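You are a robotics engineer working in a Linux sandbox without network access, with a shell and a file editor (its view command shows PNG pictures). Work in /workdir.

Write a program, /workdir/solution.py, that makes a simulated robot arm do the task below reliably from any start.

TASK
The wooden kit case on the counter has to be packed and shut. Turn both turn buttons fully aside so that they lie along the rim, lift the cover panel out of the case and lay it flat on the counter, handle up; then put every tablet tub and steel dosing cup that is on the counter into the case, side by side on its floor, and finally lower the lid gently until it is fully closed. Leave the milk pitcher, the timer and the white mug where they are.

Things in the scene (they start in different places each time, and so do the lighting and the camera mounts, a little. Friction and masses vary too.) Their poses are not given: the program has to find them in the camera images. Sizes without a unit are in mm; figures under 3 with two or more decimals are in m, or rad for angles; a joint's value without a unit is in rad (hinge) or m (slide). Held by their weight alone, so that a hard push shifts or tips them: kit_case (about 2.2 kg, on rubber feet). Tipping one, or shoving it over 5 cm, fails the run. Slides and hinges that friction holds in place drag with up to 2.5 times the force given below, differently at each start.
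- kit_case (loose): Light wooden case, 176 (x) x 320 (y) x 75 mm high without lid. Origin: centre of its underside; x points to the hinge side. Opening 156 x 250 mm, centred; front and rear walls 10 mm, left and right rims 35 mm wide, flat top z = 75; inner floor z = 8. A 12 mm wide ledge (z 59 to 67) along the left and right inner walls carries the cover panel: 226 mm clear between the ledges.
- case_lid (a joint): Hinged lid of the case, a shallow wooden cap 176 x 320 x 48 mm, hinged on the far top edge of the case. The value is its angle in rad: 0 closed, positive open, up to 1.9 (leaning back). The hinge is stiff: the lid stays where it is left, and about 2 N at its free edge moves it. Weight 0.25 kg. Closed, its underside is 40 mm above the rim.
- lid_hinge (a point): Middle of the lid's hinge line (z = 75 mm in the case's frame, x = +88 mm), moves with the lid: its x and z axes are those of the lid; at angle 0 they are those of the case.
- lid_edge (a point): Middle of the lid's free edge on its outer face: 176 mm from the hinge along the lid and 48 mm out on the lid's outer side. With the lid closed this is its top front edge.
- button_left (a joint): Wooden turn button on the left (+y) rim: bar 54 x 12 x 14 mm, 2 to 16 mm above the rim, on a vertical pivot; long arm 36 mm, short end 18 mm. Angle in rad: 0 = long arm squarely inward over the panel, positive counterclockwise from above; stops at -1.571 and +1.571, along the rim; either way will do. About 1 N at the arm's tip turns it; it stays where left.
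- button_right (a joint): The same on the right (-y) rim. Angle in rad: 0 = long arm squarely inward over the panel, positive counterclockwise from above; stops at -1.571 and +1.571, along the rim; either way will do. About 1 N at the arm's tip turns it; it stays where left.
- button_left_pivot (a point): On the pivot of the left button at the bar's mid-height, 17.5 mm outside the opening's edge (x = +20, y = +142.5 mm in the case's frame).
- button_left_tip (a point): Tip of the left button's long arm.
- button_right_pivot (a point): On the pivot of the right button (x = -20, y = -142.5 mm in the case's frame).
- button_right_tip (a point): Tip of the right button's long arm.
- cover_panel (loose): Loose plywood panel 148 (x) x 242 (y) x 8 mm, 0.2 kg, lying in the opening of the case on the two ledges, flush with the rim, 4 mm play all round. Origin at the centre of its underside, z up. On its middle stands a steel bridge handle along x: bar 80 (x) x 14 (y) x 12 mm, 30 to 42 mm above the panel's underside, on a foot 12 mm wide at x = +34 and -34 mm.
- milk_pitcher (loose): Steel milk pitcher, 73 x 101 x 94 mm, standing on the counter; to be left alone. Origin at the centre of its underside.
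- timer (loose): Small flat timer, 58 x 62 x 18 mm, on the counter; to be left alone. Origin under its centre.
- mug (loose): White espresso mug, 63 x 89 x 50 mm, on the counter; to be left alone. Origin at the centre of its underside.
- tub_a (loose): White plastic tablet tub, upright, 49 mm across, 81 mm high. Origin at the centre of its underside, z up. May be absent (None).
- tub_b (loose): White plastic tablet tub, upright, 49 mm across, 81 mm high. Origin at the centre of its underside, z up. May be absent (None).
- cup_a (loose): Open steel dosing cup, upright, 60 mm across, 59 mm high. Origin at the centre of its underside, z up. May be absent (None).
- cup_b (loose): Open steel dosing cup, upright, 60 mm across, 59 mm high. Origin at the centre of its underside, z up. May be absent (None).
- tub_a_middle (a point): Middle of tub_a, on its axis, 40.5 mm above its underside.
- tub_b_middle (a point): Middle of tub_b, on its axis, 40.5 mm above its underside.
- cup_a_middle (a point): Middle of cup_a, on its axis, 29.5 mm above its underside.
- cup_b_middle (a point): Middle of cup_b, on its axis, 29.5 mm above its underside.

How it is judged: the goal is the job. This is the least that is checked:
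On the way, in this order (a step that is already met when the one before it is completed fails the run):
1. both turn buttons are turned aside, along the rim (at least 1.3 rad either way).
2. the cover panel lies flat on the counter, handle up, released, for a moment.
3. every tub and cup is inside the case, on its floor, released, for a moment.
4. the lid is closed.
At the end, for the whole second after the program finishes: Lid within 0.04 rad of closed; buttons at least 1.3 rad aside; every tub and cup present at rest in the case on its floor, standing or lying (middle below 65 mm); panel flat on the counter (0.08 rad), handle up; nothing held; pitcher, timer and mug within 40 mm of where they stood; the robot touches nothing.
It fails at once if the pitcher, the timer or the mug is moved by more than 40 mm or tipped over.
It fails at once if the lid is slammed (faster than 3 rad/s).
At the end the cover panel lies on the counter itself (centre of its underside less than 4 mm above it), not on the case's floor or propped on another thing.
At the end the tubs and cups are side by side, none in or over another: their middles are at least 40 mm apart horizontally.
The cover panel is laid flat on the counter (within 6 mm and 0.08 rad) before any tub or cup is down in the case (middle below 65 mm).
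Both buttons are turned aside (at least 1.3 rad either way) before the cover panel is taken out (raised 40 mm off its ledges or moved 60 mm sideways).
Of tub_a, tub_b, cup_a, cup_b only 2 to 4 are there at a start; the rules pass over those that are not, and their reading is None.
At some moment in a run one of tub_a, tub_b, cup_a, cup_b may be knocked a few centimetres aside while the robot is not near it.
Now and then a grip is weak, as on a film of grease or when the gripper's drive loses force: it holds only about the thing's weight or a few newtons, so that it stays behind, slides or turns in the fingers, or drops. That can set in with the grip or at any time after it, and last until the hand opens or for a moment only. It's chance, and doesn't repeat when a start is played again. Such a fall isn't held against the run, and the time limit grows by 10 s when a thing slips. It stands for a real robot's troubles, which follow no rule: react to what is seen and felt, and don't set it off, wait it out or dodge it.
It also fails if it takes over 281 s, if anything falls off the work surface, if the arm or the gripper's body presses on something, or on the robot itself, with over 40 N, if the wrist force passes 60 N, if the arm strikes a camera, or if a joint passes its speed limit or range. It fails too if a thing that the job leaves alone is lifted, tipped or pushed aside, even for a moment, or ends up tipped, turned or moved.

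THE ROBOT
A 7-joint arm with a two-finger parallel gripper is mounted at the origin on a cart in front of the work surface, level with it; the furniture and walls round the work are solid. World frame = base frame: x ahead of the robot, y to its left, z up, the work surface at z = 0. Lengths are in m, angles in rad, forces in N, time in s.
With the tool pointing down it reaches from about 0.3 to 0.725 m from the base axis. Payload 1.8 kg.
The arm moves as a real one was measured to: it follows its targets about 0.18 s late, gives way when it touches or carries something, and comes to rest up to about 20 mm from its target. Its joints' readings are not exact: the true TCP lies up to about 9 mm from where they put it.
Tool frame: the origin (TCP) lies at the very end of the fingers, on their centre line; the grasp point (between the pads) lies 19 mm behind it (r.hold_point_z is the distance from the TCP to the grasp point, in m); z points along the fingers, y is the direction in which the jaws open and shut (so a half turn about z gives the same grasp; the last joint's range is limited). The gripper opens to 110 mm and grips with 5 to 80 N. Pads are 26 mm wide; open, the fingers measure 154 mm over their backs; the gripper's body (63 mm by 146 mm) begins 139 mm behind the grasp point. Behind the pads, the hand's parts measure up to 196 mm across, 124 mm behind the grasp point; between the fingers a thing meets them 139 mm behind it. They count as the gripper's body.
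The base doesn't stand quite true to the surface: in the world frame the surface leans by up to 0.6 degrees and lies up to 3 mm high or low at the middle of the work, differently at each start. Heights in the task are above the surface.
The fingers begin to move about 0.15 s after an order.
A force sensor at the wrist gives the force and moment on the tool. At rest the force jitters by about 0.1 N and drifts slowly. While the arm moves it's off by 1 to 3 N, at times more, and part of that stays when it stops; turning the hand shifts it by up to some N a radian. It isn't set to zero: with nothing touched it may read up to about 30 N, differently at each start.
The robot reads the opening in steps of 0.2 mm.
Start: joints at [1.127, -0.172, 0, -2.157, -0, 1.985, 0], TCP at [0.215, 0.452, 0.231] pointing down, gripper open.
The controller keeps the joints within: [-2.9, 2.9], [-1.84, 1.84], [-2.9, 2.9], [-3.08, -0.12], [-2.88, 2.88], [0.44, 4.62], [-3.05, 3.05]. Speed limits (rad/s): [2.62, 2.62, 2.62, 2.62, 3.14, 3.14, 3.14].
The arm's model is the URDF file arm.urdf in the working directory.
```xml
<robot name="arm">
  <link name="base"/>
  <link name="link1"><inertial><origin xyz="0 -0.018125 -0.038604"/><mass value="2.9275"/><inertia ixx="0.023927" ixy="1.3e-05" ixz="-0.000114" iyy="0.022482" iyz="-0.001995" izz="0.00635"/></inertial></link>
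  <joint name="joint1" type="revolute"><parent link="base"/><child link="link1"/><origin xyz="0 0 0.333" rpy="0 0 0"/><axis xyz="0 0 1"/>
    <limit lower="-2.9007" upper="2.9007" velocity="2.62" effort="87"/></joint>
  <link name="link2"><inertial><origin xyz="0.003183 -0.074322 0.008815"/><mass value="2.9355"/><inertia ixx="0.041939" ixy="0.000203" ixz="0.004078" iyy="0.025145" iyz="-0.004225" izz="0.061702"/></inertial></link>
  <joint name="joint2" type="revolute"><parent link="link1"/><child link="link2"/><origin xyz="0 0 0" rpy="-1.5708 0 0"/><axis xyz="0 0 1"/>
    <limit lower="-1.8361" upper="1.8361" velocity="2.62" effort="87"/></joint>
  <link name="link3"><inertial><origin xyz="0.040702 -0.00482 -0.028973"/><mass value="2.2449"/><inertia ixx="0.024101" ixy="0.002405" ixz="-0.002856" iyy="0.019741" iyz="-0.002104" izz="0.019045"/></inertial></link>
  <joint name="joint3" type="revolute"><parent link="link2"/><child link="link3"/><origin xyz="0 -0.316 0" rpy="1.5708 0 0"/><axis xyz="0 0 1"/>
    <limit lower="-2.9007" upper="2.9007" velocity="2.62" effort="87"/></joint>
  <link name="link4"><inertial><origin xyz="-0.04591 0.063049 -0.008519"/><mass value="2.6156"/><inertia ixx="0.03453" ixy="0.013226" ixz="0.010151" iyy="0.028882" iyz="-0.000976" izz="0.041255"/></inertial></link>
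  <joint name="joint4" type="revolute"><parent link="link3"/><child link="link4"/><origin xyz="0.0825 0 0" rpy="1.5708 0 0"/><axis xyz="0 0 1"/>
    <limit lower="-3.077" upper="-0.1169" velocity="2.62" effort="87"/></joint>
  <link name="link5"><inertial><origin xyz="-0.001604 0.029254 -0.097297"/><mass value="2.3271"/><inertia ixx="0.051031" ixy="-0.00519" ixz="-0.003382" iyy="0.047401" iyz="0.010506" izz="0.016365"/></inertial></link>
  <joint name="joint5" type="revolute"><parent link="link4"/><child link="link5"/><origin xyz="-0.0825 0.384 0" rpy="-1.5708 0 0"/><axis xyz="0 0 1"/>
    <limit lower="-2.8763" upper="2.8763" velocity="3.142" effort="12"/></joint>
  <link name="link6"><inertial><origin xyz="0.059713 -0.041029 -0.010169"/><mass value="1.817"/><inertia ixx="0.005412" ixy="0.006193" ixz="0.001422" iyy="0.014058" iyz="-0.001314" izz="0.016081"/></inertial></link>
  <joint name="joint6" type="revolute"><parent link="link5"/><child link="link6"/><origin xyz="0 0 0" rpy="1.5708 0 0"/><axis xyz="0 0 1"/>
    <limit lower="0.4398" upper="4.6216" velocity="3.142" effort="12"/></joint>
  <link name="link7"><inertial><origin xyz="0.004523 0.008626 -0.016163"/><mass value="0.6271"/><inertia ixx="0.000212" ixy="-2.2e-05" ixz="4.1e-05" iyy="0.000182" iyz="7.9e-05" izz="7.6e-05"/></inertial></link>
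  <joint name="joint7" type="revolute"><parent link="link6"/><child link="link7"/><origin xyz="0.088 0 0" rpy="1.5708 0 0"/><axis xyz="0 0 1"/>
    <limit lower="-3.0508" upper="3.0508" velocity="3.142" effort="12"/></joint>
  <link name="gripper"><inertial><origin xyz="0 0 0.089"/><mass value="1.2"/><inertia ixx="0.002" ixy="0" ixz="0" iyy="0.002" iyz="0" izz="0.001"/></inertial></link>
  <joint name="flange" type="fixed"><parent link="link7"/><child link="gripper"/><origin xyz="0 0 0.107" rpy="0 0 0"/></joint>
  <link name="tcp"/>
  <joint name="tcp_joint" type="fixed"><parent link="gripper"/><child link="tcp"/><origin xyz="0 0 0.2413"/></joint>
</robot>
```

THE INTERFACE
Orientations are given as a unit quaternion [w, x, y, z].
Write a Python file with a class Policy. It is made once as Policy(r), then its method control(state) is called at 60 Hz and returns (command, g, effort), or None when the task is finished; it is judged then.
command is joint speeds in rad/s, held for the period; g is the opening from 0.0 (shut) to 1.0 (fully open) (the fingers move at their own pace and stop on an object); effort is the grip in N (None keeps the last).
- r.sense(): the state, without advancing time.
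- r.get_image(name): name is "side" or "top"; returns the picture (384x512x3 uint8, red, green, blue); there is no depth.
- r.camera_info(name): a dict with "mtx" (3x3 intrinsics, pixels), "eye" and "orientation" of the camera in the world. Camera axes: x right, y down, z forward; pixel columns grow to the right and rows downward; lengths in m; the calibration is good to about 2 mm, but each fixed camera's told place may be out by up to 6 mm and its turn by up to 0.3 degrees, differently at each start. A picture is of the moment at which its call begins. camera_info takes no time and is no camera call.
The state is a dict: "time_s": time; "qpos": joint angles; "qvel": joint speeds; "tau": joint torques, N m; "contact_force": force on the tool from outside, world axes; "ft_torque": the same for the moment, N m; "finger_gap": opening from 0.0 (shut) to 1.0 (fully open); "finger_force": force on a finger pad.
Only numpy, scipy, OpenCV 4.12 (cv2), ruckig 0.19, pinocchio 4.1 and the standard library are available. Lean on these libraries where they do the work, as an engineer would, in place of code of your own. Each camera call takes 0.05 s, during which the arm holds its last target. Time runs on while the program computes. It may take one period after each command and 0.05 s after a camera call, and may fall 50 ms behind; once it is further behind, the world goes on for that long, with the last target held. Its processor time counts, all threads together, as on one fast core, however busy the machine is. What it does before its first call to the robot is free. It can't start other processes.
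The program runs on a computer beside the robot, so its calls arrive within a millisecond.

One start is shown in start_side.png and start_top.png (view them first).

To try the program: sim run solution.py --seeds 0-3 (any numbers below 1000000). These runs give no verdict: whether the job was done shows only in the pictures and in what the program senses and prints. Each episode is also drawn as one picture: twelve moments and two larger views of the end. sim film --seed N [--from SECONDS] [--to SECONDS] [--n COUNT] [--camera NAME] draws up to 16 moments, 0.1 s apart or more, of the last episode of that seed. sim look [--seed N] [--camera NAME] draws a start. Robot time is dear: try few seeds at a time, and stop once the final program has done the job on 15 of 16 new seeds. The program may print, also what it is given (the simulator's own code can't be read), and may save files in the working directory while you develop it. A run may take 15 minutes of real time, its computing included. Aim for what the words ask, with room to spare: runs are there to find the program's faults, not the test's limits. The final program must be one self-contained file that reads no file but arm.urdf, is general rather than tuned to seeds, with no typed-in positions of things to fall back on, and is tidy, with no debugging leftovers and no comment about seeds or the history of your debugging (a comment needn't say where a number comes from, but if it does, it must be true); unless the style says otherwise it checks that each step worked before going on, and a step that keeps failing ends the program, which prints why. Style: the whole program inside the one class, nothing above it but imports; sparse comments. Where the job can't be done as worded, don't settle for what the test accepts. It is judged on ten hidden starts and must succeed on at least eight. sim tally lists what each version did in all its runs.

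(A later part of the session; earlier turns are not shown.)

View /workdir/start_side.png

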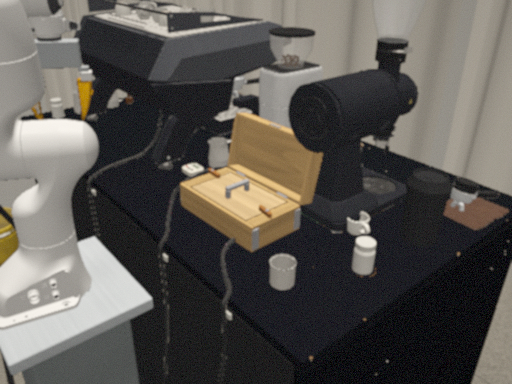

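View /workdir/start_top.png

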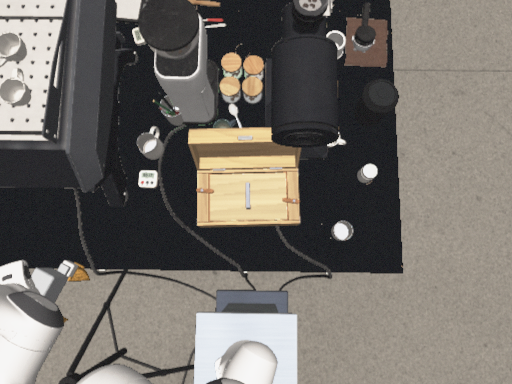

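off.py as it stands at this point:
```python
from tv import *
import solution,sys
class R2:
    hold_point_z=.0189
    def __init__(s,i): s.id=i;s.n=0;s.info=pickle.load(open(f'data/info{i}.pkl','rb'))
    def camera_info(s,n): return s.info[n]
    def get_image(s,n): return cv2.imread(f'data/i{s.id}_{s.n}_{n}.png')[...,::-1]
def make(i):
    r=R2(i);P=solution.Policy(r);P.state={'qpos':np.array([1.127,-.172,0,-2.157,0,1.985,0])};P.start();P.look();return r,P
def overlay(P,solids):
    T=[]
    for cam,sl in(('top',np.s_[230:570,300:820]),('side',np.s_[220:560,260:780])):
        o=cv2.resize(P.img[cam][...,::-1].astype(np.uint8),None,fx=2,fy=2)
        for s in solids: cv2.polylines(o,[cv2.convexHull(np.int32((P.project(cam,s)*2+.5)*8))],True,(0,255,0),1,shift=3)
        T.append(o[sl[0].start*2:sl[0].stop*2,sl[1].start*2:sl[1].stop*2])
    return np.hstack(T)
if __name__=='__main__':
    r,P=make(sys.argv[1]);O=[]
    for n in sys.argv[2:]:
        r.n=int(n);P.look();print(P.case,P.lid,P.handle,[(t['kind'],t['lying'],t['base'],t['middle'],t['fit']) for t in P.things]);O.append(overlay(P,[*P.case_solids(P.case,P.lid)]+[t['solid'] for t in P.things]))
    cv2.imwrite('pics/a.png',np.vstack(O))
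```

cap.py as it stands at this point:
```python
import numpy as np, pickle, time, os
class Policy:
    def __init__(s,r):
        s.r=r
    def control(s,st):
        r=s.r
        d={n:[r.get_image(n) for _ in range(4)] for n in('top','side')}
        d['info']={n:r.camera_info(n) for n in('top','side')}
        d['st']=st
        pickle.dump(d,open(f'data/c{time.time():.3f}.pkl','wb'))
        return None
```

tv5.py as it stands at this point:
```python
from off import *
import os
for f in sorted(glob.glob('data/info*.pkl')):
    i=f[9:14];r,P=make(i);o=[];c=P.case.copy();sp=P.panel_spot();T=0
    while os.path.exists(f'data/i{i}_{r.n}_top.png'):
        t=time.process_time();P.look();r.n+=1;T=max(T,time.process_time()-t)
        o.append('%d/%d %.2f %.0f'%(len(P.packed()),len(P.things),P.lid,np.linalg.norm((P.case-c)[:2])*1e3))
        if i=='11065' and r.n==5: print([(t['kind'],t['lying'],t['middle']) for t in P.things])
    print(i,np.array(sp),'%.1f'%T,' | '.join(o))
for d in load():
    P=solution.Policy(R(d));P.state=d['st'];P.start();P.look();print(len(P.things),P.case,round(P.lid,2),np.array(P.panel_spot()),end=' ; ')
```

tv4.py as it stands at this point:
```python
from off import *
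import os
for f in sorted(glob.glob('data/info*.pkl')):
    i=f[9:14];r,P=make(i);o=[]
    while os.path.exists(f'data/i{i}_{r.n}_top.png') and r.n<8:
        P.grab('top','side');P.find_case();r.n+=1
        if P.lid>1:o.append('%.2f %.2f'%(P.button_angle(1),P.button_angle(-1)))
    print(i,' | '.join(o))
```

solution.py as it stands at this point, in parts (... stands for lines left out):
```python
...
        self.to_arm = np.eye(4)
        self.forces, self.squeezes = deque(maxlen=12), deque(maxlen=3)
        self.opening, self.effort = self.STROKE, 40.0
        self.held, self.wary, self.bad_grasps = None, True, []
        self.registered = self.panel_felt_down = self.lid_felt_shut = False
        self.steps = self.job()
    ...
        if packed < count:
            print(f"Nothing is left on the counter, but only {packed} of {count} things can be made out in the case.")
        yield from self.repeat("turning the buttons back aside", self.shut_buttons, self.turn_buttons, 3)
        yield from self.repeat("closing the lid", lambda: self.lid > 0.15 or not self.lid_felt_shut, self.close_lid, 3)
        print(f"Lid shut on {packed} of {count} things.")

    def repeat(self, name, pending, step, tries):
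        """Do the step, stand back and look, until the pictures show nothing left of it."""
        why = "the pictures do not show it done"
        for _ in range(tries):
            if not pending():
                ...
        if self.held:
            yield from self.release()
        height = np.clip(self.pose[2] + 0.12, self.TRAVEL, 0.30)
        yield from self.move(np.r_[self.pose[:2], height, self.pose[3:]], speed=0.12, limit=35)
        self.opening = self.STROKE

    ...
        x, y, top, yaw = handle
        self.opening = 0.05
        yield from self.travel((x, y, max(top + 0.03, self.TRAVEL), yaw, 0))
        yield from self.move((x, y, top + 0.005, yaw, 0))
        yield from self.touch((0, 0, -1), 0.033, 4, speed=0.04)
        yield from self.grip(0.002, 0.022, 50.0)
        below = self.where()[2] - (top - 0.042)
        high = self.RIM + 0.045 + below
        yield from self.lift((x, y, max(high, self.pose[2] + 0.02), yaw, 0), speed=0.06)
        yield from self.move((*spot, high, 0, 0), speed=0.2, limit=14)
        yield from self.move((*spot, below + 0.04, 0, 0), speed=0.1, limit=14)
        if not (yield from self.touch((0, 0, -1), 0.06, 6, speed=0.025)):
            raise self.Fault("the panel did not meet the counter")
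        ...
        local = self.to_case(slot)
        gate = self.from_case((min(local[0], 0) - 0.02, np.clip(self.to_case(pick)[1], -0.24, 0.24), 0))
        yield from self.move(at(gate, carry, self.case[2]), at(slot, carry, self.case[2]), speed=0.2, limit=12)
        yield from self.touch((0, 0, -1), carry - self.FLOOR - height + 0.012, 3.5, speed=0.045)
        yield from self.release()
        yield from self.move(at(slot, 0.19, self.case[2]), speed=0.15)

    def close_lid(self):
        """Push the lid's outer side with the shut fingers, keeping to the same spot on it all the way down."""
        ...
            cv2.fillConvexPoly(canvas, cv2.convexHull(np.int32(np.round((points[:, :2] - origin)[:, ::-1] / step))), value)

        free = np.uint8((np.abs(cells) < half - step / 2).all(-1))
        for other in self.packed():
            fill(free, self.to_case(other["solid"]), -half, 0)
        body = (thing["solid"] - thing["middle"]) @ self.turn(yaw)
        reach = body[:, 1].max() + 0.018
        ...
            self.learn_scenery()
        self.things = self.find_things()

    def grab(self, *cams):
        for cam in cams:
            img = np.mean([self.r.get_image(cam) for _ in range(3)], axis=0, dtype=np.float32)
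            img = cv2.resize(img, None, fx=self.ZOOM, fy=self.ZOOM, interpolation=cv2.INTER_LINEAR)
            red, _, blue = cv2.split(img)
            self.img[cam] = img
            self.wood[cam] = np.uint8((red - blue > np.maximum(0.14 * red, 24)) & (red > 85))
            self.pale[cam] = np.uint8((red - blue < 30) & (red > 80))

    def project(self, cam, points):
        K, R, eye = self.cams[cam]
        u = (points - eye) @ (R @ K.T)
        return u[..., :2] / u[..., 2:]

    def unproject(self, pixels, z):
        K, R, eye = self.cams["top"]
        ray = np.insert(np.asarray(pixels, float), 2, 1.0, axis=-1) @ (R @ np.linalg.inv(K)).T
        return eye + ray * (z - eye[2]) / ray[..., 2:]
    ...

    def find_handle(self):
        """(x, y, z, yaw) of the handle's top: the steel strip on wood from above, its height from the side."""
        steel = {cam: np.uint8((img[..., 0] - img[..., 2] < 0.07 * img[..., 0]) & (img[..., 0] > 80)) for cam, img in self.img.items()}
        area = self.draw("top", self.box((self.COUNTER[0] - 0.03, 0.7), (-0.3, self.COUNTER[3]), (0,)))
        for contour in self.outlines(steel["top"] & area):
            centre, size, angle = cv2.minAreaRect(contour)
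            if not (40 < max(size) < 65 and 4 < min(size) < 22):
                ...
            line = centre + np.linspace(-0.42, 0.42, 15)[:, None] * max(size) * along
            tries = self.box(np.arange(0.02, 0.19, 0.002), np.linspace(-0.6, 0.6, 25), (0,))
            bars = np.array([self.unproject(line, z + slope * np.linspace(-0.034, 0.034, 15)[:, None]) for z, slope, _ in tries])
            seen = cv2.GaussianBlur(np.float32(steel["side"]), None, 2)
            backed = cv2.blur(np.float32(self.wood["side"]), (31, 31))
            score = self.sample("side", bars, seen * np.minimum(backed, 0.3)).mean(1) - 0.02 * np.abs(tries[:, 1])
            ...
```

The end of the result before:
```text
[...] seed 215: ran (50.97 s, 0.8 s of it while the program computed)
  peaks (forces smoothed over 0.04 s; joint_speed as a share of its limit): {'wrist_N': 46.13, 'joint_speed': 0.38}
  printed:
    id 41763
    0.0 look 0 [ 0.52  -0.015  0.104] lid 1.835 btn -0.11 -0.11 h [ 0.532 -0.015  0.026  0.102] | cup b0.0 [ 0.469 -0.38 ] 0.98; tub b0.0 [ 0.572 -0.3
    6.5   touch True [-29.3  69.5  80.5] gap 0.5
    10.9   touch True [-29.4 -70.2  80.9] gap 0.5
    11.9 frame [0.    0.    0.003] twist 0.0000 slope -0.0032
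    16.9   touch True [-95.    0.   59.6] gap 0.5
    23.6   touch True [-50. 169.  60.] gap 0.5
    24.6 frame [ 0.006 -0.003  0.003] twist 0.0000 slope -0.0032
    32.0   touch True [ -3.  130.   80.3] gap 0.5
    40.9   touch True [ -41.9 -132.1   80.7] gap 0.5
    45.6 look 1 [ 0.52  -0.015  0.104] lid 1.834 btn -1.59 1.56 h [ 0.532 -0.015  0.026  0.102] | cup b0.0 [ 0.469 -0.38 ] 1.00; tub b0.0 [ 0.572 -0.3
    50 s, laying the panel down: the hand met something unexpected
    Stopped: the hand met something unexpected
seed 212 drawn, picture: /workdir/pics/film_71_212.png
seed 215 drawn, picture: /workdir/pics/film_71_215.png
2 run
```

```bash
cd /workdir; cat > mk2.py <<'E'
from off import *
O=[]
for i,n in (('14800',0),('14800',7),('41763',0)):
    r,P=make(i);r.n=n;P.look();row=[]
    for cam,sl in(('top',np.s_[220:520,340:720]),('side',np.s_[220:520,320:700])):
        o=P.img[cam][...,::-1].astype(np.uint8).copy()
        for s in P.case_solids(P.case,P.lid): cv2.polylines(o,[cv2.convexHull(np.int32(P.project(cam,s)*8))],True,(0,255,0),1,shift=3)
        m=np.dstack([P.pale[cam]*255,P.pale[cam]*128+P.wood[cam]*127,P.wood[cam]*255]);row+=[o[sl],m[sl]]
    O.append(np.hstack(row))
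cv2.imwrite('pics/a.png',cv2.resize(np.vstack(O),None,fx=1.3,fy=1.3))
E
python3 mk2.py
```

View /workdir/pics/a.png

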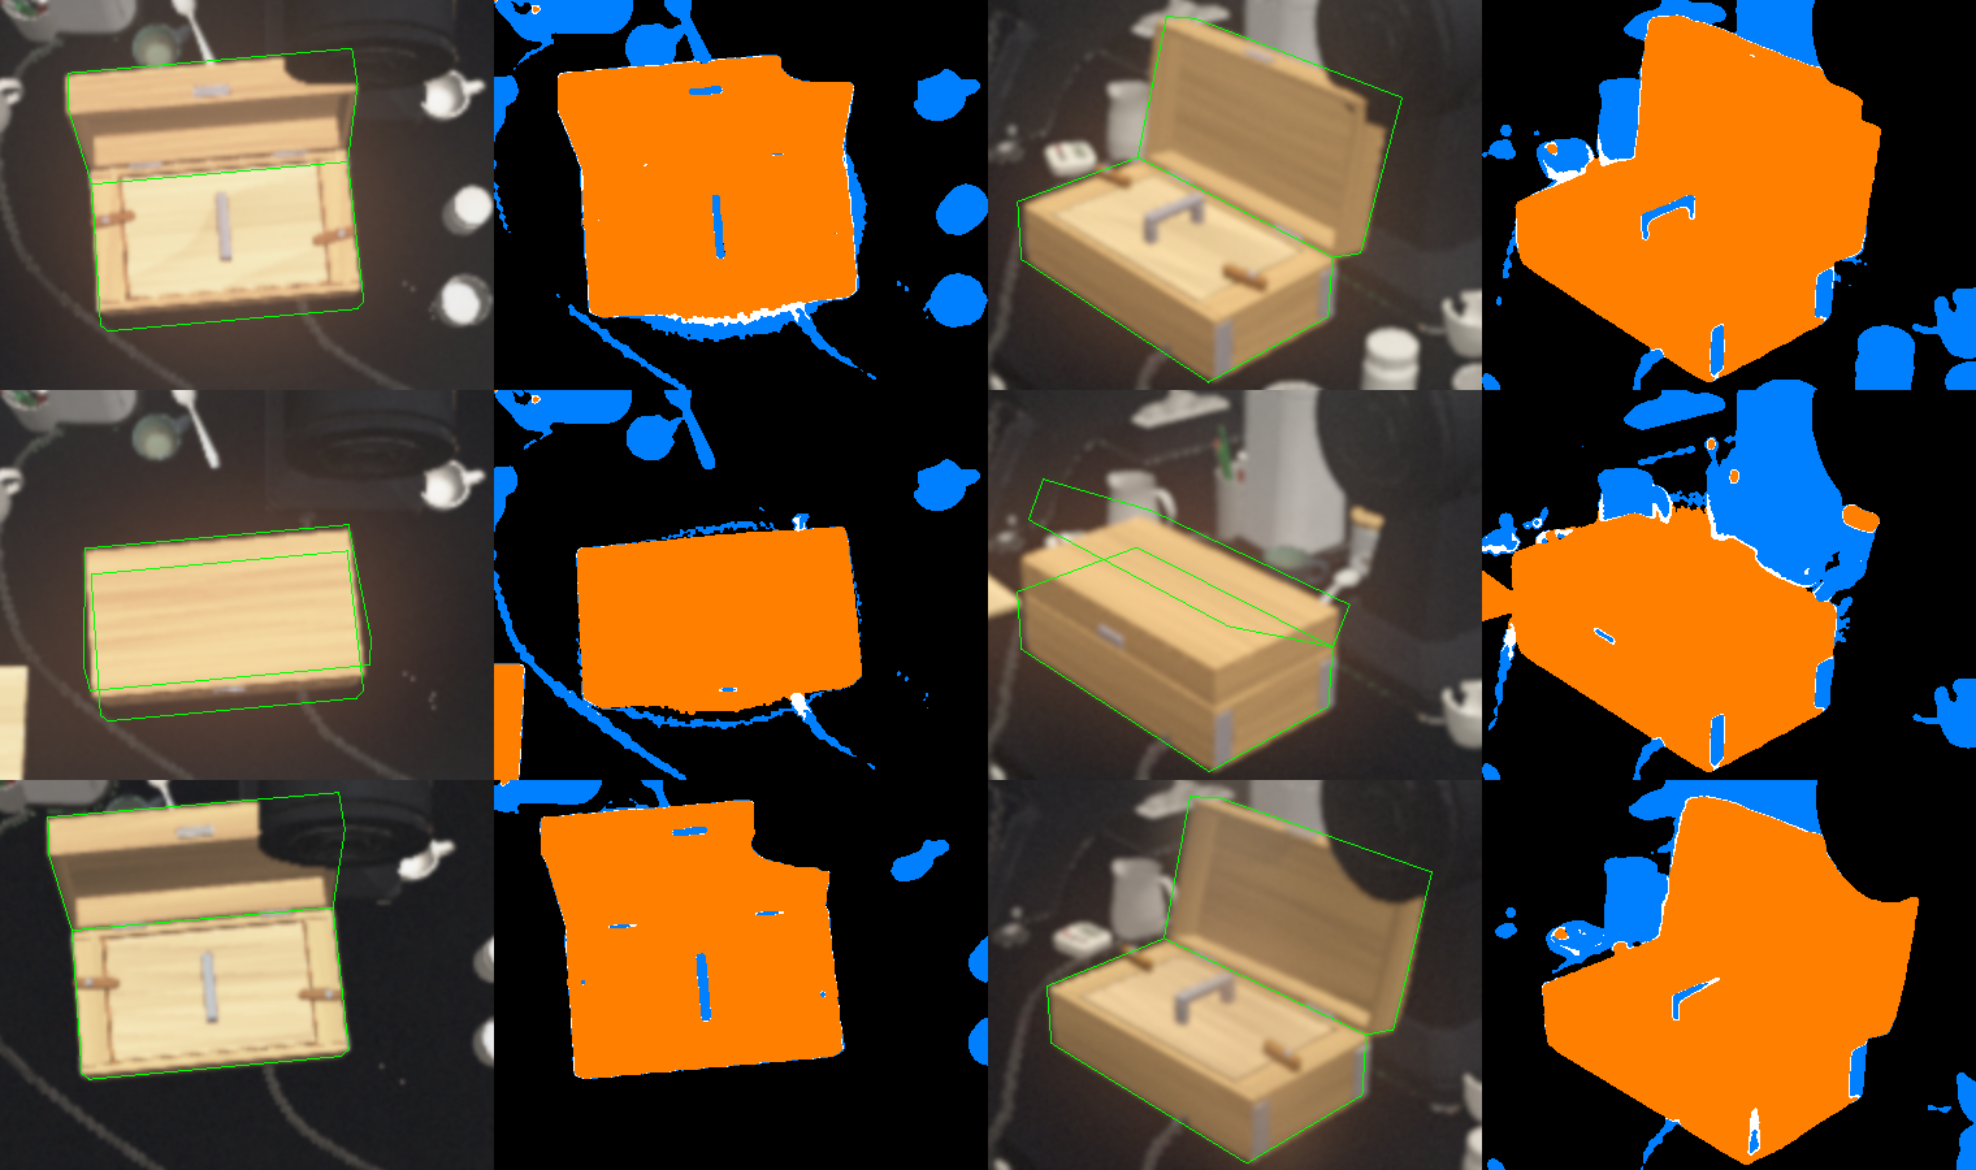

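```bash
cd /workdir; python3 - <<'E'
s=open('solution.py').read()
def rep(a,b):
    global s
    assert s.count(a)==1,a
    s=s.replace(a,b)
def between(a,b,new):
    global s
    i=s.index(a);j=s.index(b,i);s=s[:i]+new+s[j:]
between("    def grab(","    def project",'''    def grab(self, *cams):
        """Take pictures and mask the wood and the pale things, with local thresholds because of lens haze."""
        for cam in cams:
            img = np.mean([self.r.get_image(cam) for _ in range(3)], axis=0, dtype=np.float32)
            img = cv2.resize(img, None, fx=self.ZOOM, fy=self.ZOOM, interpolation=cv2.INTER_LINEAR)
            red, _, blue = cv2.split(img)
            darkest = cv2.erode(cv2.blur(red, (3, 3)), np.ones((17, 17)))
            _, labels, stats, _ = cv2.connectedComponentsWithStats(np.uint8((red < darkest + 36) & (red < 125)), connectivity=4)
            counter = labels == 1 + stats[1:, cv2.CC_STAT_AREA].argmax()
            warmth = red - blue
            pale = warmth < 28 + 0.18 * cv2.medianBlur(np.uint8(np.clip(warmth, 0, 255)), 101)
            self.img[cam] = img
            self.wood[cam] = np.uint8((warmth > np.maximum(0.14 * red, 24)) & (red > 85) & ~counter)
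            self.pale[cam] = np.uint8(pale & (red > 80) & ~counter)

''')
between("        steel = {cam","        area = self.draw(\"top\", self.box((self.COUNTER[0] - 0.03","")
rep('self.outlines(steel["top"] & area)','self.outlines(cv2.morphologyEx(self.pale["top"] & area, cv2.MORPH_OPEN, self.disc(5)))')
rep('np.float32(steel["side"])','np.float32(self.pale["side"])')
rep('''        yield from self.move((x, y, top + 0.005, yaw, 0))
        yield from self.touch((0, 0, -1), 0.033, 4, speed=0.04)
''','''        yield from self.touch((0, 0, -1), self.pose[2] - top + 0.028, 4, speed=0.06)
''')
rep("        below = self.where()[2] - (top - 0.042)\n        high = self.RIM + 0.045 + below\n","        high = self.RIM + 0.06\n")
rep("(*spot, below + 0.04, 0, 0), speed=0.1","(*spot, 0.055, 0, 0), speed=0.1")
rep("speed=0.12, limit=35)","speed=0.12, limit=50)")
rep("self.lid > 0.15 or","self.lid > 0.5 or")
rep("        for other in self.packed():\n            fill(free, self.to_case(other[\"solid\"]), -half, 0)","""        seen = [t["solid"] for t in self.packed()]
        for solid in seen + (self.placed if len(seen) < len(self.placed) else []):
            fill(free, self.to_case(solid), -half, 0)""")
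rep("self.held, self.wary, self.bad_grasps = None, True, []","self.held, self.wary, self.bad_grasps, self.placed = None, True, [], []")
rep("""3.5, speed=0.045)
        yield from self.release()
""","""3.5, speed=0.045)
        yield from self.release()
        self.placed.append((thing["solid"] - pick) @ self.turn(yaw - self.case[2]) + slot)
""")
rep('why = "the pictures do not show it done"','why = "the check afterwards does not find it done"')
rep("until the pictures show nothing left of it.","until nothing of it is pending.")
open('solution.py','w').write(s)
E
sim run cap.py --seeds 300-339 | tail -1
cat > tv6.py <<'E'
from off import *
import solution
def haze(d,g):
    d=dict(d)
    for n,c in(('top',(255,200)),('side',(245,195))):
        Y,X=np.mgrid[:384,:512];c=c+g.normal(0,35,2);a=(.38*np.exp(-((X-c[0])**2+(Y-c[1])**2)/2/110**2))[...,None]
        d[n]=[np.uint8((1-a)*i+a*cv2.GaussianBlur(i.astype(np.float32),None,22)) for i in d[n]]
    return d
g=np.random.default_rng(0)
for k,d in enumerate(load()):
  o=[]
  for dd in (d,haze(d,g)):
    P=solution.Policy(R(dd));P.state=d['st'];P.start();P.look();h=P.find_handle()
    o.append((P.case.copy(),P.lid,''.join(sorted(t['kind'][0]+'L'*t['lying']+'B'*(t['base']>0) for t in P.things)),min([t['fit'] for t in P.things]),None if h is None else (P.to_case(h[:3])*1e3).round(),P.button_angle(1),P.button_angle(-1),np.array(P.panel_spot())))
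  a,b=o;print(k,'%.2f'%a[1],a[2],'%.2f'%a[3],a[4],'%.2f %.2f'%a[5:7],a[7],'| haze',((b[0]-a[0])*1e3).round(),'%.2f'%(b[1]-a[1]),b[2],'%.2f'%b[3],b[4],'%.2f %.2f'%b[5:7],b[7],'' if a[2]==b[2] else '***')
E
OMP_NUM_THREADS=1 python3 tv6.py; OMP_NUM_THREADS=1 python3 tv5.py | grep -v ';'; OMP_NUM_THREADS=1 python3 tv4.py; python3 mk2.py
```

View /workdir/pics/a.png

```text
40 run
0 1.78 cctt 0.92 [  0.   2. 108.] 0.25 0.20 [0.375 0.369] | haze [-1. -0.  1.] 0.00 cctt 0.93 [  0.   2. 106.] 0.26 0.20 [0.375 0.369] 
1 1.83 ctt 0.98 [ -1.   1. 108.] 0.02 0.25 [0.37  0.368] | haze [-1.  0. -2.] 0.01 ctt 0.98 [ -0.   0. 106.] 0.03 0.24 [0.37  0.369] 
2 1.80 ct 0.95 [ -1.  -0. 106.] -0.08 0.13 [0.37  0.373] | haze [-0. -0.  1.] 0.00 ct 0.97 [  0.   0. 104.] -0.07 0.13 [0.37  0.372] 
3 1.79 ctt 1.00 [ -3.   0. 108.] -0.23 -0.04 [0.37  0.359] | haze [-0. -0.  2.] 0.00 ctt 0.97 [ -1.   1. 106.] -0.23 -0.04 [0.375 0.358] 
4 1.71 cctt 0.92 [ -1.   2. 108.] 0.08 0.02 [0.375 0.37 ] | haze [-1. -0. -1.] 0.01 cctt 0.95 [ -0.   2. 106.] 0.09 0.01 [0.375 0.37 ] 
5 1.66 cctt 0.93 [ -3.  -0. 108.] 0.28 0.10 [0.375 0.366] | haze [-0.  0.  1.] 0.00 cctt 0.84 [ -2.  -0. 108.] 0.29 0.10 [0.375 0.366] 
6 1.81 ct 1.00 [ -2.   1. 108.] -0.04 -0.12 [0.375 0.368] | haze [-1. -0.  0.] 0.01 ct 0.83 [ -2.   2. 108.] -0.03 -0.13 [0.37  0.368] 
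7 1.81 ctt 0.87 [  1.   0. 108.] -0.20 -0.29 [0.375 0.371] | haze [ 2. -0.  1.] -0.01 ctt 1.00 [ -1.   0. 108.] -0.21 -0.29 [0.375 0.371] 
8 1.69 ctt 0.95 [ -0.   0. 108.] -0.03 -0.16 [0.37  0.357] | haze [-0.  1. -2.] 0.00 ctt 0.95 [ 2.  0. 90.] -0.03 -0.17 [0.37  0.368] 
9 1.67 ctt 0.97 [ -1.   0. 110.] -0.05 0.01 [0.375 0.369] | haze [-0.  0.  1.] 0.00 ctt 0.98 [ -1.   1. 108.] -0.05 0.00 [0.375 0.364] 
10 1.84 cct 0.95 [ -2.   2. 108.] 0.07 -0.06 [0.38  0.374] | haze [-1.  0. -0.] 0.01 cct 0.97 [ -2.   2. 108.] 0.08 -0.07 [0.385 0.374] 
11 1.76 tt 1.00 [  0.   0. 108.] 0.30 0.20 [0.375 0.374] | haze [ 1. -0. -0.] -0.01 tt 1.00 [ -1.  -0. 108.] 0.29 0.21 [0.375 0.374] 
12 1.80 cctt 0.98 [ -4.  -1. 108.] 0.17 -0.26 [0.375 0.368] | haze [-1. -0.  0.] 0.00 ctt 0.82 [ -4.  -1. 108.] 0.18 -0.27 [0.375 0.373] ***
13 1.85 cctt 0.92 [ -1.   1. 112.] 0.28 -0.15 [0.38  0.373] | haze [ 2.  0. -1.] -0.01 cctt 0.93 [ -4.   1. 112.] 0.26 -0.14 [0.38  0.374] 
14 1.75 cctt 0.95 [ -0.   0. 106.] 0.04 0.15 [0.37  0.366] | haze [0. 0. 1.] 0.00 cctt 0.93 [ -1.   0. 108.] 0.04 0.15 [0.37  0.366] 
15 1.74 tt 0.98 [ -2.  -1. 110.] 0.28 0.20 [0.37  0.369] | haze [ 2. -0.  1.] -0.01 tt 1.00 [ -5.  -1. 110.] 0.26 0.22 [0.37  0.374] 
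16 1.66 cctt 0.93 [ -3.  -1. 108.] 0.17 -0.17 [0.37  0.359] | haze [-1.  0.  2.] 0.01 cctt 0.97 [ -2.  -1. 108.] 0.18 -0.18 [0.37  0.359] 
17 1.81 ct 0.92 [ -1.  -0. 104.] -0.32 -0.14 [0.37  0.372] | haze [ 1. -0.  4.] -0.01 ct 0.95 [ -3.   1. 112.] -0.33 -0.13 [0.37  0.371] 
18 1.71 cc 0.97 [ -2.   1. 106.] 0.25 0.29 [0.375 0.376] | haze [ 1. -0.  2.] -0.01 cc 0.80 [ -3.   1. 106.] 0.24 0.31 [0.375 0.386] 
19 1.74 ct 0.90 [ -1.   1. 106.] -0.24 -0.08 [0.37  0.369] | haze [-1. -0.  1.] 0.01 ct 0.88 [ -1.   1. 106.] -0.24 -0.09 [0.37  0.369] 
20 1.80 ct 0.92 [ -0.  -0. 108.] -0.04 0.10 [0.375 0.357] | haze [ 0. -0.  4.] 0.00 ct 0.88 [ -0.  -1. 108.] -0.04 0.10 [0.375 0.358] 
21 1.80 cc 0.95 [ -1.   2. 108.] -0.03 -0.05 [0.375 0.364] | haze [-1.  0.  0.] 0.00 cc 0.95 [ -1.   2. 108.] -0.02 -0.05 [0.375 0.364] 
22 1.86 ct 0.97 [ -2.   3. 110.] 0.09 -0.16 [0.375 0.376] | haze [ 1.  0. -1.] -0.00 ct 1.00 [ -2.   2. 106.] 0.08 -0.15 [0.38  0.376] 
23 1.67 cctt 0.93 [ -0.   2. 110.] 0.01 0.08 [0.37  0.359] | haze [-0.  0. -1.] 0.00 cctt 0.93 [  0.   1. 108.] 0.01 0.08 [0.37  0.359] 
24 1.67 ct 0.96 [  1.   1. 108.] 0.04 -0.12 [0.37  0.362] | haze [-0. -0.  2.] 0.00 ct 1.00 [  1.   1. 108.] 0.05 -0.13 [0.37  0.362] 
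25 1.70 cctt 0.89 [  0.   0. 108.] -0.10 -0.09 [0.38  0.363] | haze [-0. -0.  1.] 0.00 cctt 0.93 [ -0.   1. 106.] -0.10 -0.10 [0.38  0.363] 
26 1.77 cctt 0.97 [ -4.   1. 110.] 0.17 0.08 [0.38 0.36] | haze [-0. -0.  2.] 0.00 cctt 0.98 [ -4.   1. 110.] 0.18 0.08 [0.38 0.36] 
27 1.76 cctt 0.92 [ -1.   1. 110.] 0.02 -0.12 [0.385 0.389] | haze [ 1. -0. -2.] -0.01 cctt 0.92 [ -2.   2. 112.] 0.01 -0.11 [0.385 0.389] 
28 1.72 ct 0.90 [  0.  -1. 110.] -0.30 0.07 [0.375 0.378] | haze [ 0.  0. -3.] -0.00 ct 1.00 [ -0.  -1. 106.] -0.30 0.08 [0.375 0.383] 
29 1.74 cctt 0.95 [ -0.   1. 104.] -0.28 -0.14 [0.37  0.387] | haze [ 1. -0.  1.] -0.00 cctt 0.75 [ -1.   1. 104.] -0.28 -0.14 [0.37  0.387] 
30 1.66 cct 0.95 [  1.   1. 104.] 0.02 -0.15 [0.375 0.37 ] | haze [ 1. -0.  1.] -0.01 cct 0.88 [ -0.   1. 104.] 0.01 -0.14 [0.375 0.37 ] 
31 1.67 cctt 0.95 [ -3.   0. 106.] 0.14 0.09 [0.375 0.372] | haze [-1.  0. -0.] 0.01 cctt 0.95 [ -2.   0. 104.] 0.15 0.09 [0.375 0.372] 
32 1.84 cctt 0.86 [ -3.   1. 110.] -0.20 -0.11 [0.385 0.362] | haze [-1.  0. -1.] 0.01 cctt 0.88 [ -2.   0. 110.] -0.20 -0.12 [0.385 0.357] 
33 1.79 ctt 0.98 [ -2.   0. 108.] -0.08 0.20 [0.385 0.367] | haze [-0.  0.  0.] 0.00 ctt 0.97 [ -3.   0. 108.] -0.07 0.19 [0.385 0.367] 
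34 1.75 cctt 0.93 [ -0.   0. 108.] -0.30 -0.14 [0.38  0.368] | haze [-0. -0.  1.] 0.00 cctt 0.98 [ -0.  -0. 108.] -0.30 -0.14 [0.38  0.368] 
35 1.69 ctt 0.92 [ -2.   1. 106.] -0.25 0.07 [0.375 0.371] | haze [1. 0. 1.] -0.01 ctt 0.93 [ -3.   1. 106.] -0.25 0.08 [0.38  0.376] 
36 1.84 ctt 1.00 [ -2.  -0. 108.] 0.30 -0.20 [0.375 0.364] | haze [-0.  0.  2.] 0.00 ctt 0.96 [ -2.   0. 108.] 0.31 -0.21 [0.375 0.364] 
37 1.65 ct 0.93 [ -3.   0. 112.] 0.04 0.17 [0.375 0.372] | haze [-0. -0.  2.] 0.00 ct 0.95 [ -3.   0. 112.] 0.04 0.17 [0.375 0.372] 
38 1.83 cct 0.93 [ -3.  -0. 108.] 0.01 -0.06 [0.37  0.366] | haze [ 1.  0. -4.] -0.01 cct 0.93 [ -4.  -0. 108.] 0.01 -0.05 [0.375 0.375] 
39 1.75 ct 1.00 [  0.   1. 108.] -0.17 -0.15 [0.375 0.369] | haze [ 1.  0. -1.] -0.01 ct 0.97 [ -1.   0. 108.] -0.18 -0.14 [0.37  0.369] 
40 1.73 cctt 0.88 [ -1.   1. 108.] 0.18 0.26 [0.37  0.371] | haze [-0. -0.  1.] 0.00 cttt 0.47 [ -1.   1. 108.] 0.18 0.26 [0.37  0.366] ***
41 1.77 cctt 0.87 [ -4.   0. 108.] 0.06 0.07 [0.37  0.368] | haze [ 2. -0.  1.] -0.02 cctt 0.64 [ -6.  -0. 108.] 0.03 0.11 [0.37  0.368] 
42 1.84 cctt 0.85 [ -1.  -1. 108.] 0.14 0.06 [0.37  0.363] | haze [ 2. -0.  1.] -0.01 cctt 0.98 [ -3.   0. 108.] 0.12 0.07 [0.37  0.362] 
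43 1.81 cctt 0.92 [ -2.  -0. 108.] -0.13 0.15 [0.37 0.37] | haze [-1.  0.  0.] 0.01 cctt 0.83 [ -2.  -0. 108.] -0.12 0.14 [0.37  0.371] 
44 1.72 ct 0.96 [ -1.   1. 106.] 0.24 0.32 [0.38  0.375] | haze [-0.  0.  0.] 0.00 ct 0.96 [ -1.   1. 106.] 0.25 0.32 [0.38  0.375] 
45 1.75 ctt 0.95 [ -2.  -1. 106.] 0.14 -0.06 [0.37  0.364] | haze [-1. -0.  2.] 0.01 ctt 1.00 [ -2.  -1. 108.] 0.15 -0.06 [0.37  0.364] 
46 1.80 cctt 0.87 [  1.   1. 108.] 0.18 0.11 [0.37  0.363] | haze [ 1.  1. -2.] -0.01 cctt 0.85 [ -1.   0. 110.] 0.17 0.12 [0.37  0.364] 
47 1.67 ct 0.93 [ -3.   1. 108.] -0.06 -0.12 [0.375 0.356] | haze [-1.  0. -1.] 0.01 ct 0.76 [ -2.   1. 108.] -0.05 -0.12 [0.375 0.361] 
48 1.83 cctt 0.97 [ -2.   1. 106.] 0.28 0.20 [0.38  0.371] | haze [-0.  0. -0.] 0.00 cctt 0.83 [ -3.   1. 104.] 0.28 0.20 [0.38  0.371] 
49 1.72 ct 1.00 [ -3.  -1. 110.] -0.01 0.17 [0.37  0.366] | haze [ 1. -0. -2.] -0.01 ct 1.00 [ -3.  -0. 108.] -0.01 0.17 [0.37  0.366] 
50 1.76 ctt 0.90 [ -2.  -1. 108.] 0.26 0.22 [0.37  0.358] | haze [-1.  0. -1.] 0.01 ctt 0.81 [ -2.  -1. 108.] 0.28 0.21 [0.37  0.358] 
51 1.73 cctt 0.97 [ -1.   1. 106.] -0.12 0.07 [0.37  0.365] | haze [-1. -1.  1.] 0.00 cctt 0.95 [ -0.   2. 104.] -0.12 0.06 [0.37  0.369] 
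52 1.76 cct 0.93 [ -1.   0. 108.] -0.01 -0.09 [0.37  0.367] | haze [-0.  0.  0.] 0.00 cct 0.92 [  1.   0. 108.] -0.00 -0.09 [0.37  0.367] 
53 1.68 cc 0.92 [ -1.   1. 108.] -0.00 -0.02 [0.375 0.366] | haze [-1. -0. -0.] 0.01 cc 0.98 [ -0.   1. 108.] 0.00 -0.03 [0.375 0.366] 
54 1.71 cttt 0.44 [ -1.   0. 108.] -0.25 -0.07 [0.385 0.385] | haze [ 0. -0.  3.] -0.00 cttt 0.58 [ -1.   1. 108.] -0.25 -0.07 [0.385 0.385] 
55 1.65 ct 1.00 [ -2.  -0. 108.] -0.08 -0.29 [0.375 0.365] | haze [-1.  0.  1.] 0.01 ct 0.95 [ -2.  -1. 108.] -0.06 -0.30 [0.375 0.365] 
56 1.75 cctt 0.93 [ -2.  -0. 108.] 0.14 0.19 [0.375 0.366] | haze [ 0. -0.  1.] -0.00 cctt 0.93 [ -2.   0. 108.] 0.14 0.20 [0.385 0.381] 
57 1.65 ct 0.95 [ -3.   0. 110.] 0.22 0.13 [0.375 0.362] | haze [ 0. -1.  0.] -0.00 ct 0.93 [ -3.   1. 108.] 0.21 0.14 [0.375 0.362] 
58 1.83 ct 0.98 [ -1.   0. 108.] -0.28 -0.08 [0.37  0.377] | haze [1. 0. 1.] -0.01 ct 1.00 [ -2.   0. 110.] -0.29 -0.06 [0.38  0.387] 
59 1.67 ctt 0.89 [ -0.   1. 108.] -0.11 0.03 [0.375 0.361] | haze [-1. -0.  2.] 0.00 ctt 0.91 [ -0.   1. 108.] -0.11 0.02 [0.375 0.361] 
60 1.79 ct 0.95 [  0.  -0. 108.] 0.08 -0.05 [0.375 0.365] | haze [1. 0. 1.] -0.00 ct 1.00 [ -0.  -1. 108.] 0.08 -0.04 [0.375 0.366] 
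61 1.71 cctt 0.97 [ -2.   1. 108.] -0.18 -0.25 [0.37  0.361] | haze [-0.  0. -1.] 0.00 cctt 0.90 [ -2.   1. 108.] -0.18 -0.26 [0.37  0.361] 
62 1.67 cctt 0.90 [ -1.   1. 108.] -0.20 -0.19 [0.375 0.365] | haze [ 0. -0.  2.] -0.00 cctt 0.98 [ -1.   0. 108.] -0.21 -0.19 [0.38  0.366] 
63 1.85 cctt 0.95 [ -1.   1. 108.] 0.11 0.16 [0.37  0.369] | haze [1. 0. 1.] -0.01 cctt 0.82 [ -3.   1. 108.] 0.10 0.17 [0.37  0.369] 
[('tub', True, array([ 0.399, -0.195,  0.025])), ('tub', False, array([ 0.518, -0.412,  0.04 ]))]
11065 [0.375 0.373] 0.3 0/2 1.76 0 | 0/2 1.76 0 | 0/2 1.77 1 | 0/2 1.76 0 | 0/2 1.76 0 | 1/2 1.76 0 | 1/2 1.76 1 | 2/2 1.76 0
14800 [0.375 0.376] 0.5 0/4 1.69 0 | 0/4 1.69 0 | 0/4 1.69 0 | 1/4 1.69 0 | 2/4 1.69 0 | 3/4 1.69 2 | 4/4 1.69 2 | 0/0 0.03 0 | 0/0 0.03 0 | 0/0 0.03 0
22657 [0.37  0.369] 0.3 0/3 1.83 0 | 0/3 1.83 0 | 0/3 1.83 0 | 1/3 1.83 0 | 2/3 1.83 0 | 3/3 1.83 0 | 0/0 0.02 1
26691 [0.37  0.357] 0.4 0/3 1.68 0 | 0/3 1.68 0 | 0/3 1.68 0 | 0/3 1.68 0 | 0/3 1.68 0 | 1/3 1.68 0 | 1/3 1.68 1 | 2/3 1.68 1 | 3/3 1.68 1
27418 [0.375 0.368] 0.4 0/4 1.78 0 | 0/4 1.78 0 | 0/4 1.77 0 | 1/4 1.78 0 | 2/4 1.77 0 | 3/4 1.78 0 | 4/4 1.78 0 | 0/0 0.05 0 | 0/0 0.05 0 | 0/0 0.05 0
37219 [0.37  0.373] 0.3 0/2 1.80 0 | 0/2 1.80 0 | 0/2 1.80 0 | 1/2 1.80 0 | 2/2 1.80 0 | 0/0 0.05 1
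38440 [0.375 0.364] 0.4 0/3 1.66 0 | 0/3 1.66 0 | 0/3 1.67 1 | 0/3 1.66 0 | 1/3 1.66 0 | 2/3 1.66 0 | 3/3 1.66 0
41763 [0.375 0.368] 0.3 0/2 1.84 0 | 0/2 1.84 0
44464 [0.38  0.374] 0.4 0/3 1.84 0 | 0/3 1.84 0 | 0/3 1.84 0 | 0/3 1.84 0 | 0/3 1.84 0 | 1/3 1.84 0 | 1/3 1.84 0 | 2/3 1.84 0 | 2/3 1.84 0 | 3/3 1.84 0
54794 [0.375 0.371] 0.3 0/3 1.81 0 | 0/3 1.81 0 | 0/3 1.81 1 | 0/3 1.81 0 | 1/3 1.81 0 | 2/3 1.81 0 | 2/3 1.81 0 | 3/3 1.81 0
60695 [0.375 0.37 ] 0.4 0/4 1.71 0 | 0/4 1.71 0 | 0/4 1.71 0 | 1/4 1.71 0 | 1/4 1.71 0 | 2/4 1.71 0 | 3/4 1.71 0 | 4/4 1.71 0 | 0/0 0.04 0
65476 [0.37  0.367] 0.3 0/2 1.81 0 | 0/2 1.81 0 | 0/2 1.81 0 | 0/2 1.81 0 | 0/2 1.81 0 | 1/2 1.81 0 | 1/2 1.81 0 | 2/2 1.81 0
78133 [0.375 0.366] 0.4 0/4 1.66 0 | 0/4 1.66 0 | 0/4 1.66 0 | 0/4 1.66 0 | 0/4 1.66 0 | 1/4 1.66 0 | 2/4 1.66 0 | 3/4 1.66 0 | 4/4 1.66 0 | 0/4 1.66 0 | 0/4 1.66 0 | 0/4 1.66 0 | 0/4 1.66 0
82698 [0.38  0.378] 0.3 0/3 1.86 0 | 0/3 1.86 0
98727 [0.375 0.359] 0.4 0/3 1.78 0 | 0/3 1.78 0
98771 [0.375 0.363] 0.4 0/3 1.79 0 | 0/3 1.79 0 | 0/3 1.79 0 | 1/3 1.79 0 | 2/3 1.79 0 | 3/3 1.79 0 | 0/0 0.02 1
11065 0.31 0.20 | -1.60 1.55 | 0.92 1.55 | -1.59 1.56 | -1.59 1.56 | -1.59 1.56 | -1.59 1.57 | -1.59 1.56
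14800 0.12 0.22 | -1.57 1.52 | -1.57 1.54 | -1.57 1.54 | -1.57 1.54 | -1.57 1.55 | -1.56 1.55
22657 0.02 0.25 | -1.59 1.54 | -1.59 1.55 | -1.59 1.55 | -1.59 1.55 | -1.58 1.55
26691 -0.03 -0.16 | -1.57 1.56 | -1.57 1.57 | -1.57 1.57 | -1.57 1.57 | -1.57 1.56 | -1.56 1.56 | -1.57 1.56
27418 0.25 0.20 | -1.58 1.56 | -1.58 1.56 | -1.58 1.56 | -1.57 1.56 | -1.58 1.56 | -1.57 1.56
37219 -0.08 0.13 | -1.56 1.56 | -1.57 1.56 | -1.57 1.56 | -1.56 1.56
38440 -0.06 0.01 | -1.58 1.56 | 1.44 1.56 | -1.58 1.57 | -1.57 1.57 | -1.58 1.57 | -1.58 1.57
41763 -0.11 -0.10 | -1.59 1.56
44464 0.07 -0.06 | -1.58 1.55 | -0.74 1.55 | -1.54 1.56 | -1.54 1.55 | -1.54 1.56 | -1.54 1.56 | -1.54 1.56
54794 -0.20 -0.30 | -1.57 1.56 | -1.57 1.56 | -1.57 1.56 | -1.57 1.56 | -1.57 1.56 | -1.57 1.56 | -1.57 1.56
60695 0.08 0.02 | -1.58 1.56 | -1.57 1.56 | -1.57 1.56 | -1.57 1.56 | -1.57 1.56 | -1.58 1.56 | -1.57 1.56
65476 -0.04 -0.12 | -1.56 1.55 | -1.57 1.56 | -1.57 1.56 | -1.57 1.57 | -1.57 1.56 | -1.57 1.52 | -1.57 1.51
78133 0.27 0.10 | -1.56 1.57 | -1.57 1.57 | -1.57 1.58 | -1.56 1.58 | -1.56 1.58 | -1.56 1.58 | -1.56 1.58
82698 -0.15 -0.22 | -1.58 1.54
98727 -0.21 0.32 | -1.55 1.57
98771 -0.23 -0.05 | -1.55 1.58 | -1.55 1.58 | -1.55 1.58 | -1.55 1.58 | -1.55 1.58
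```

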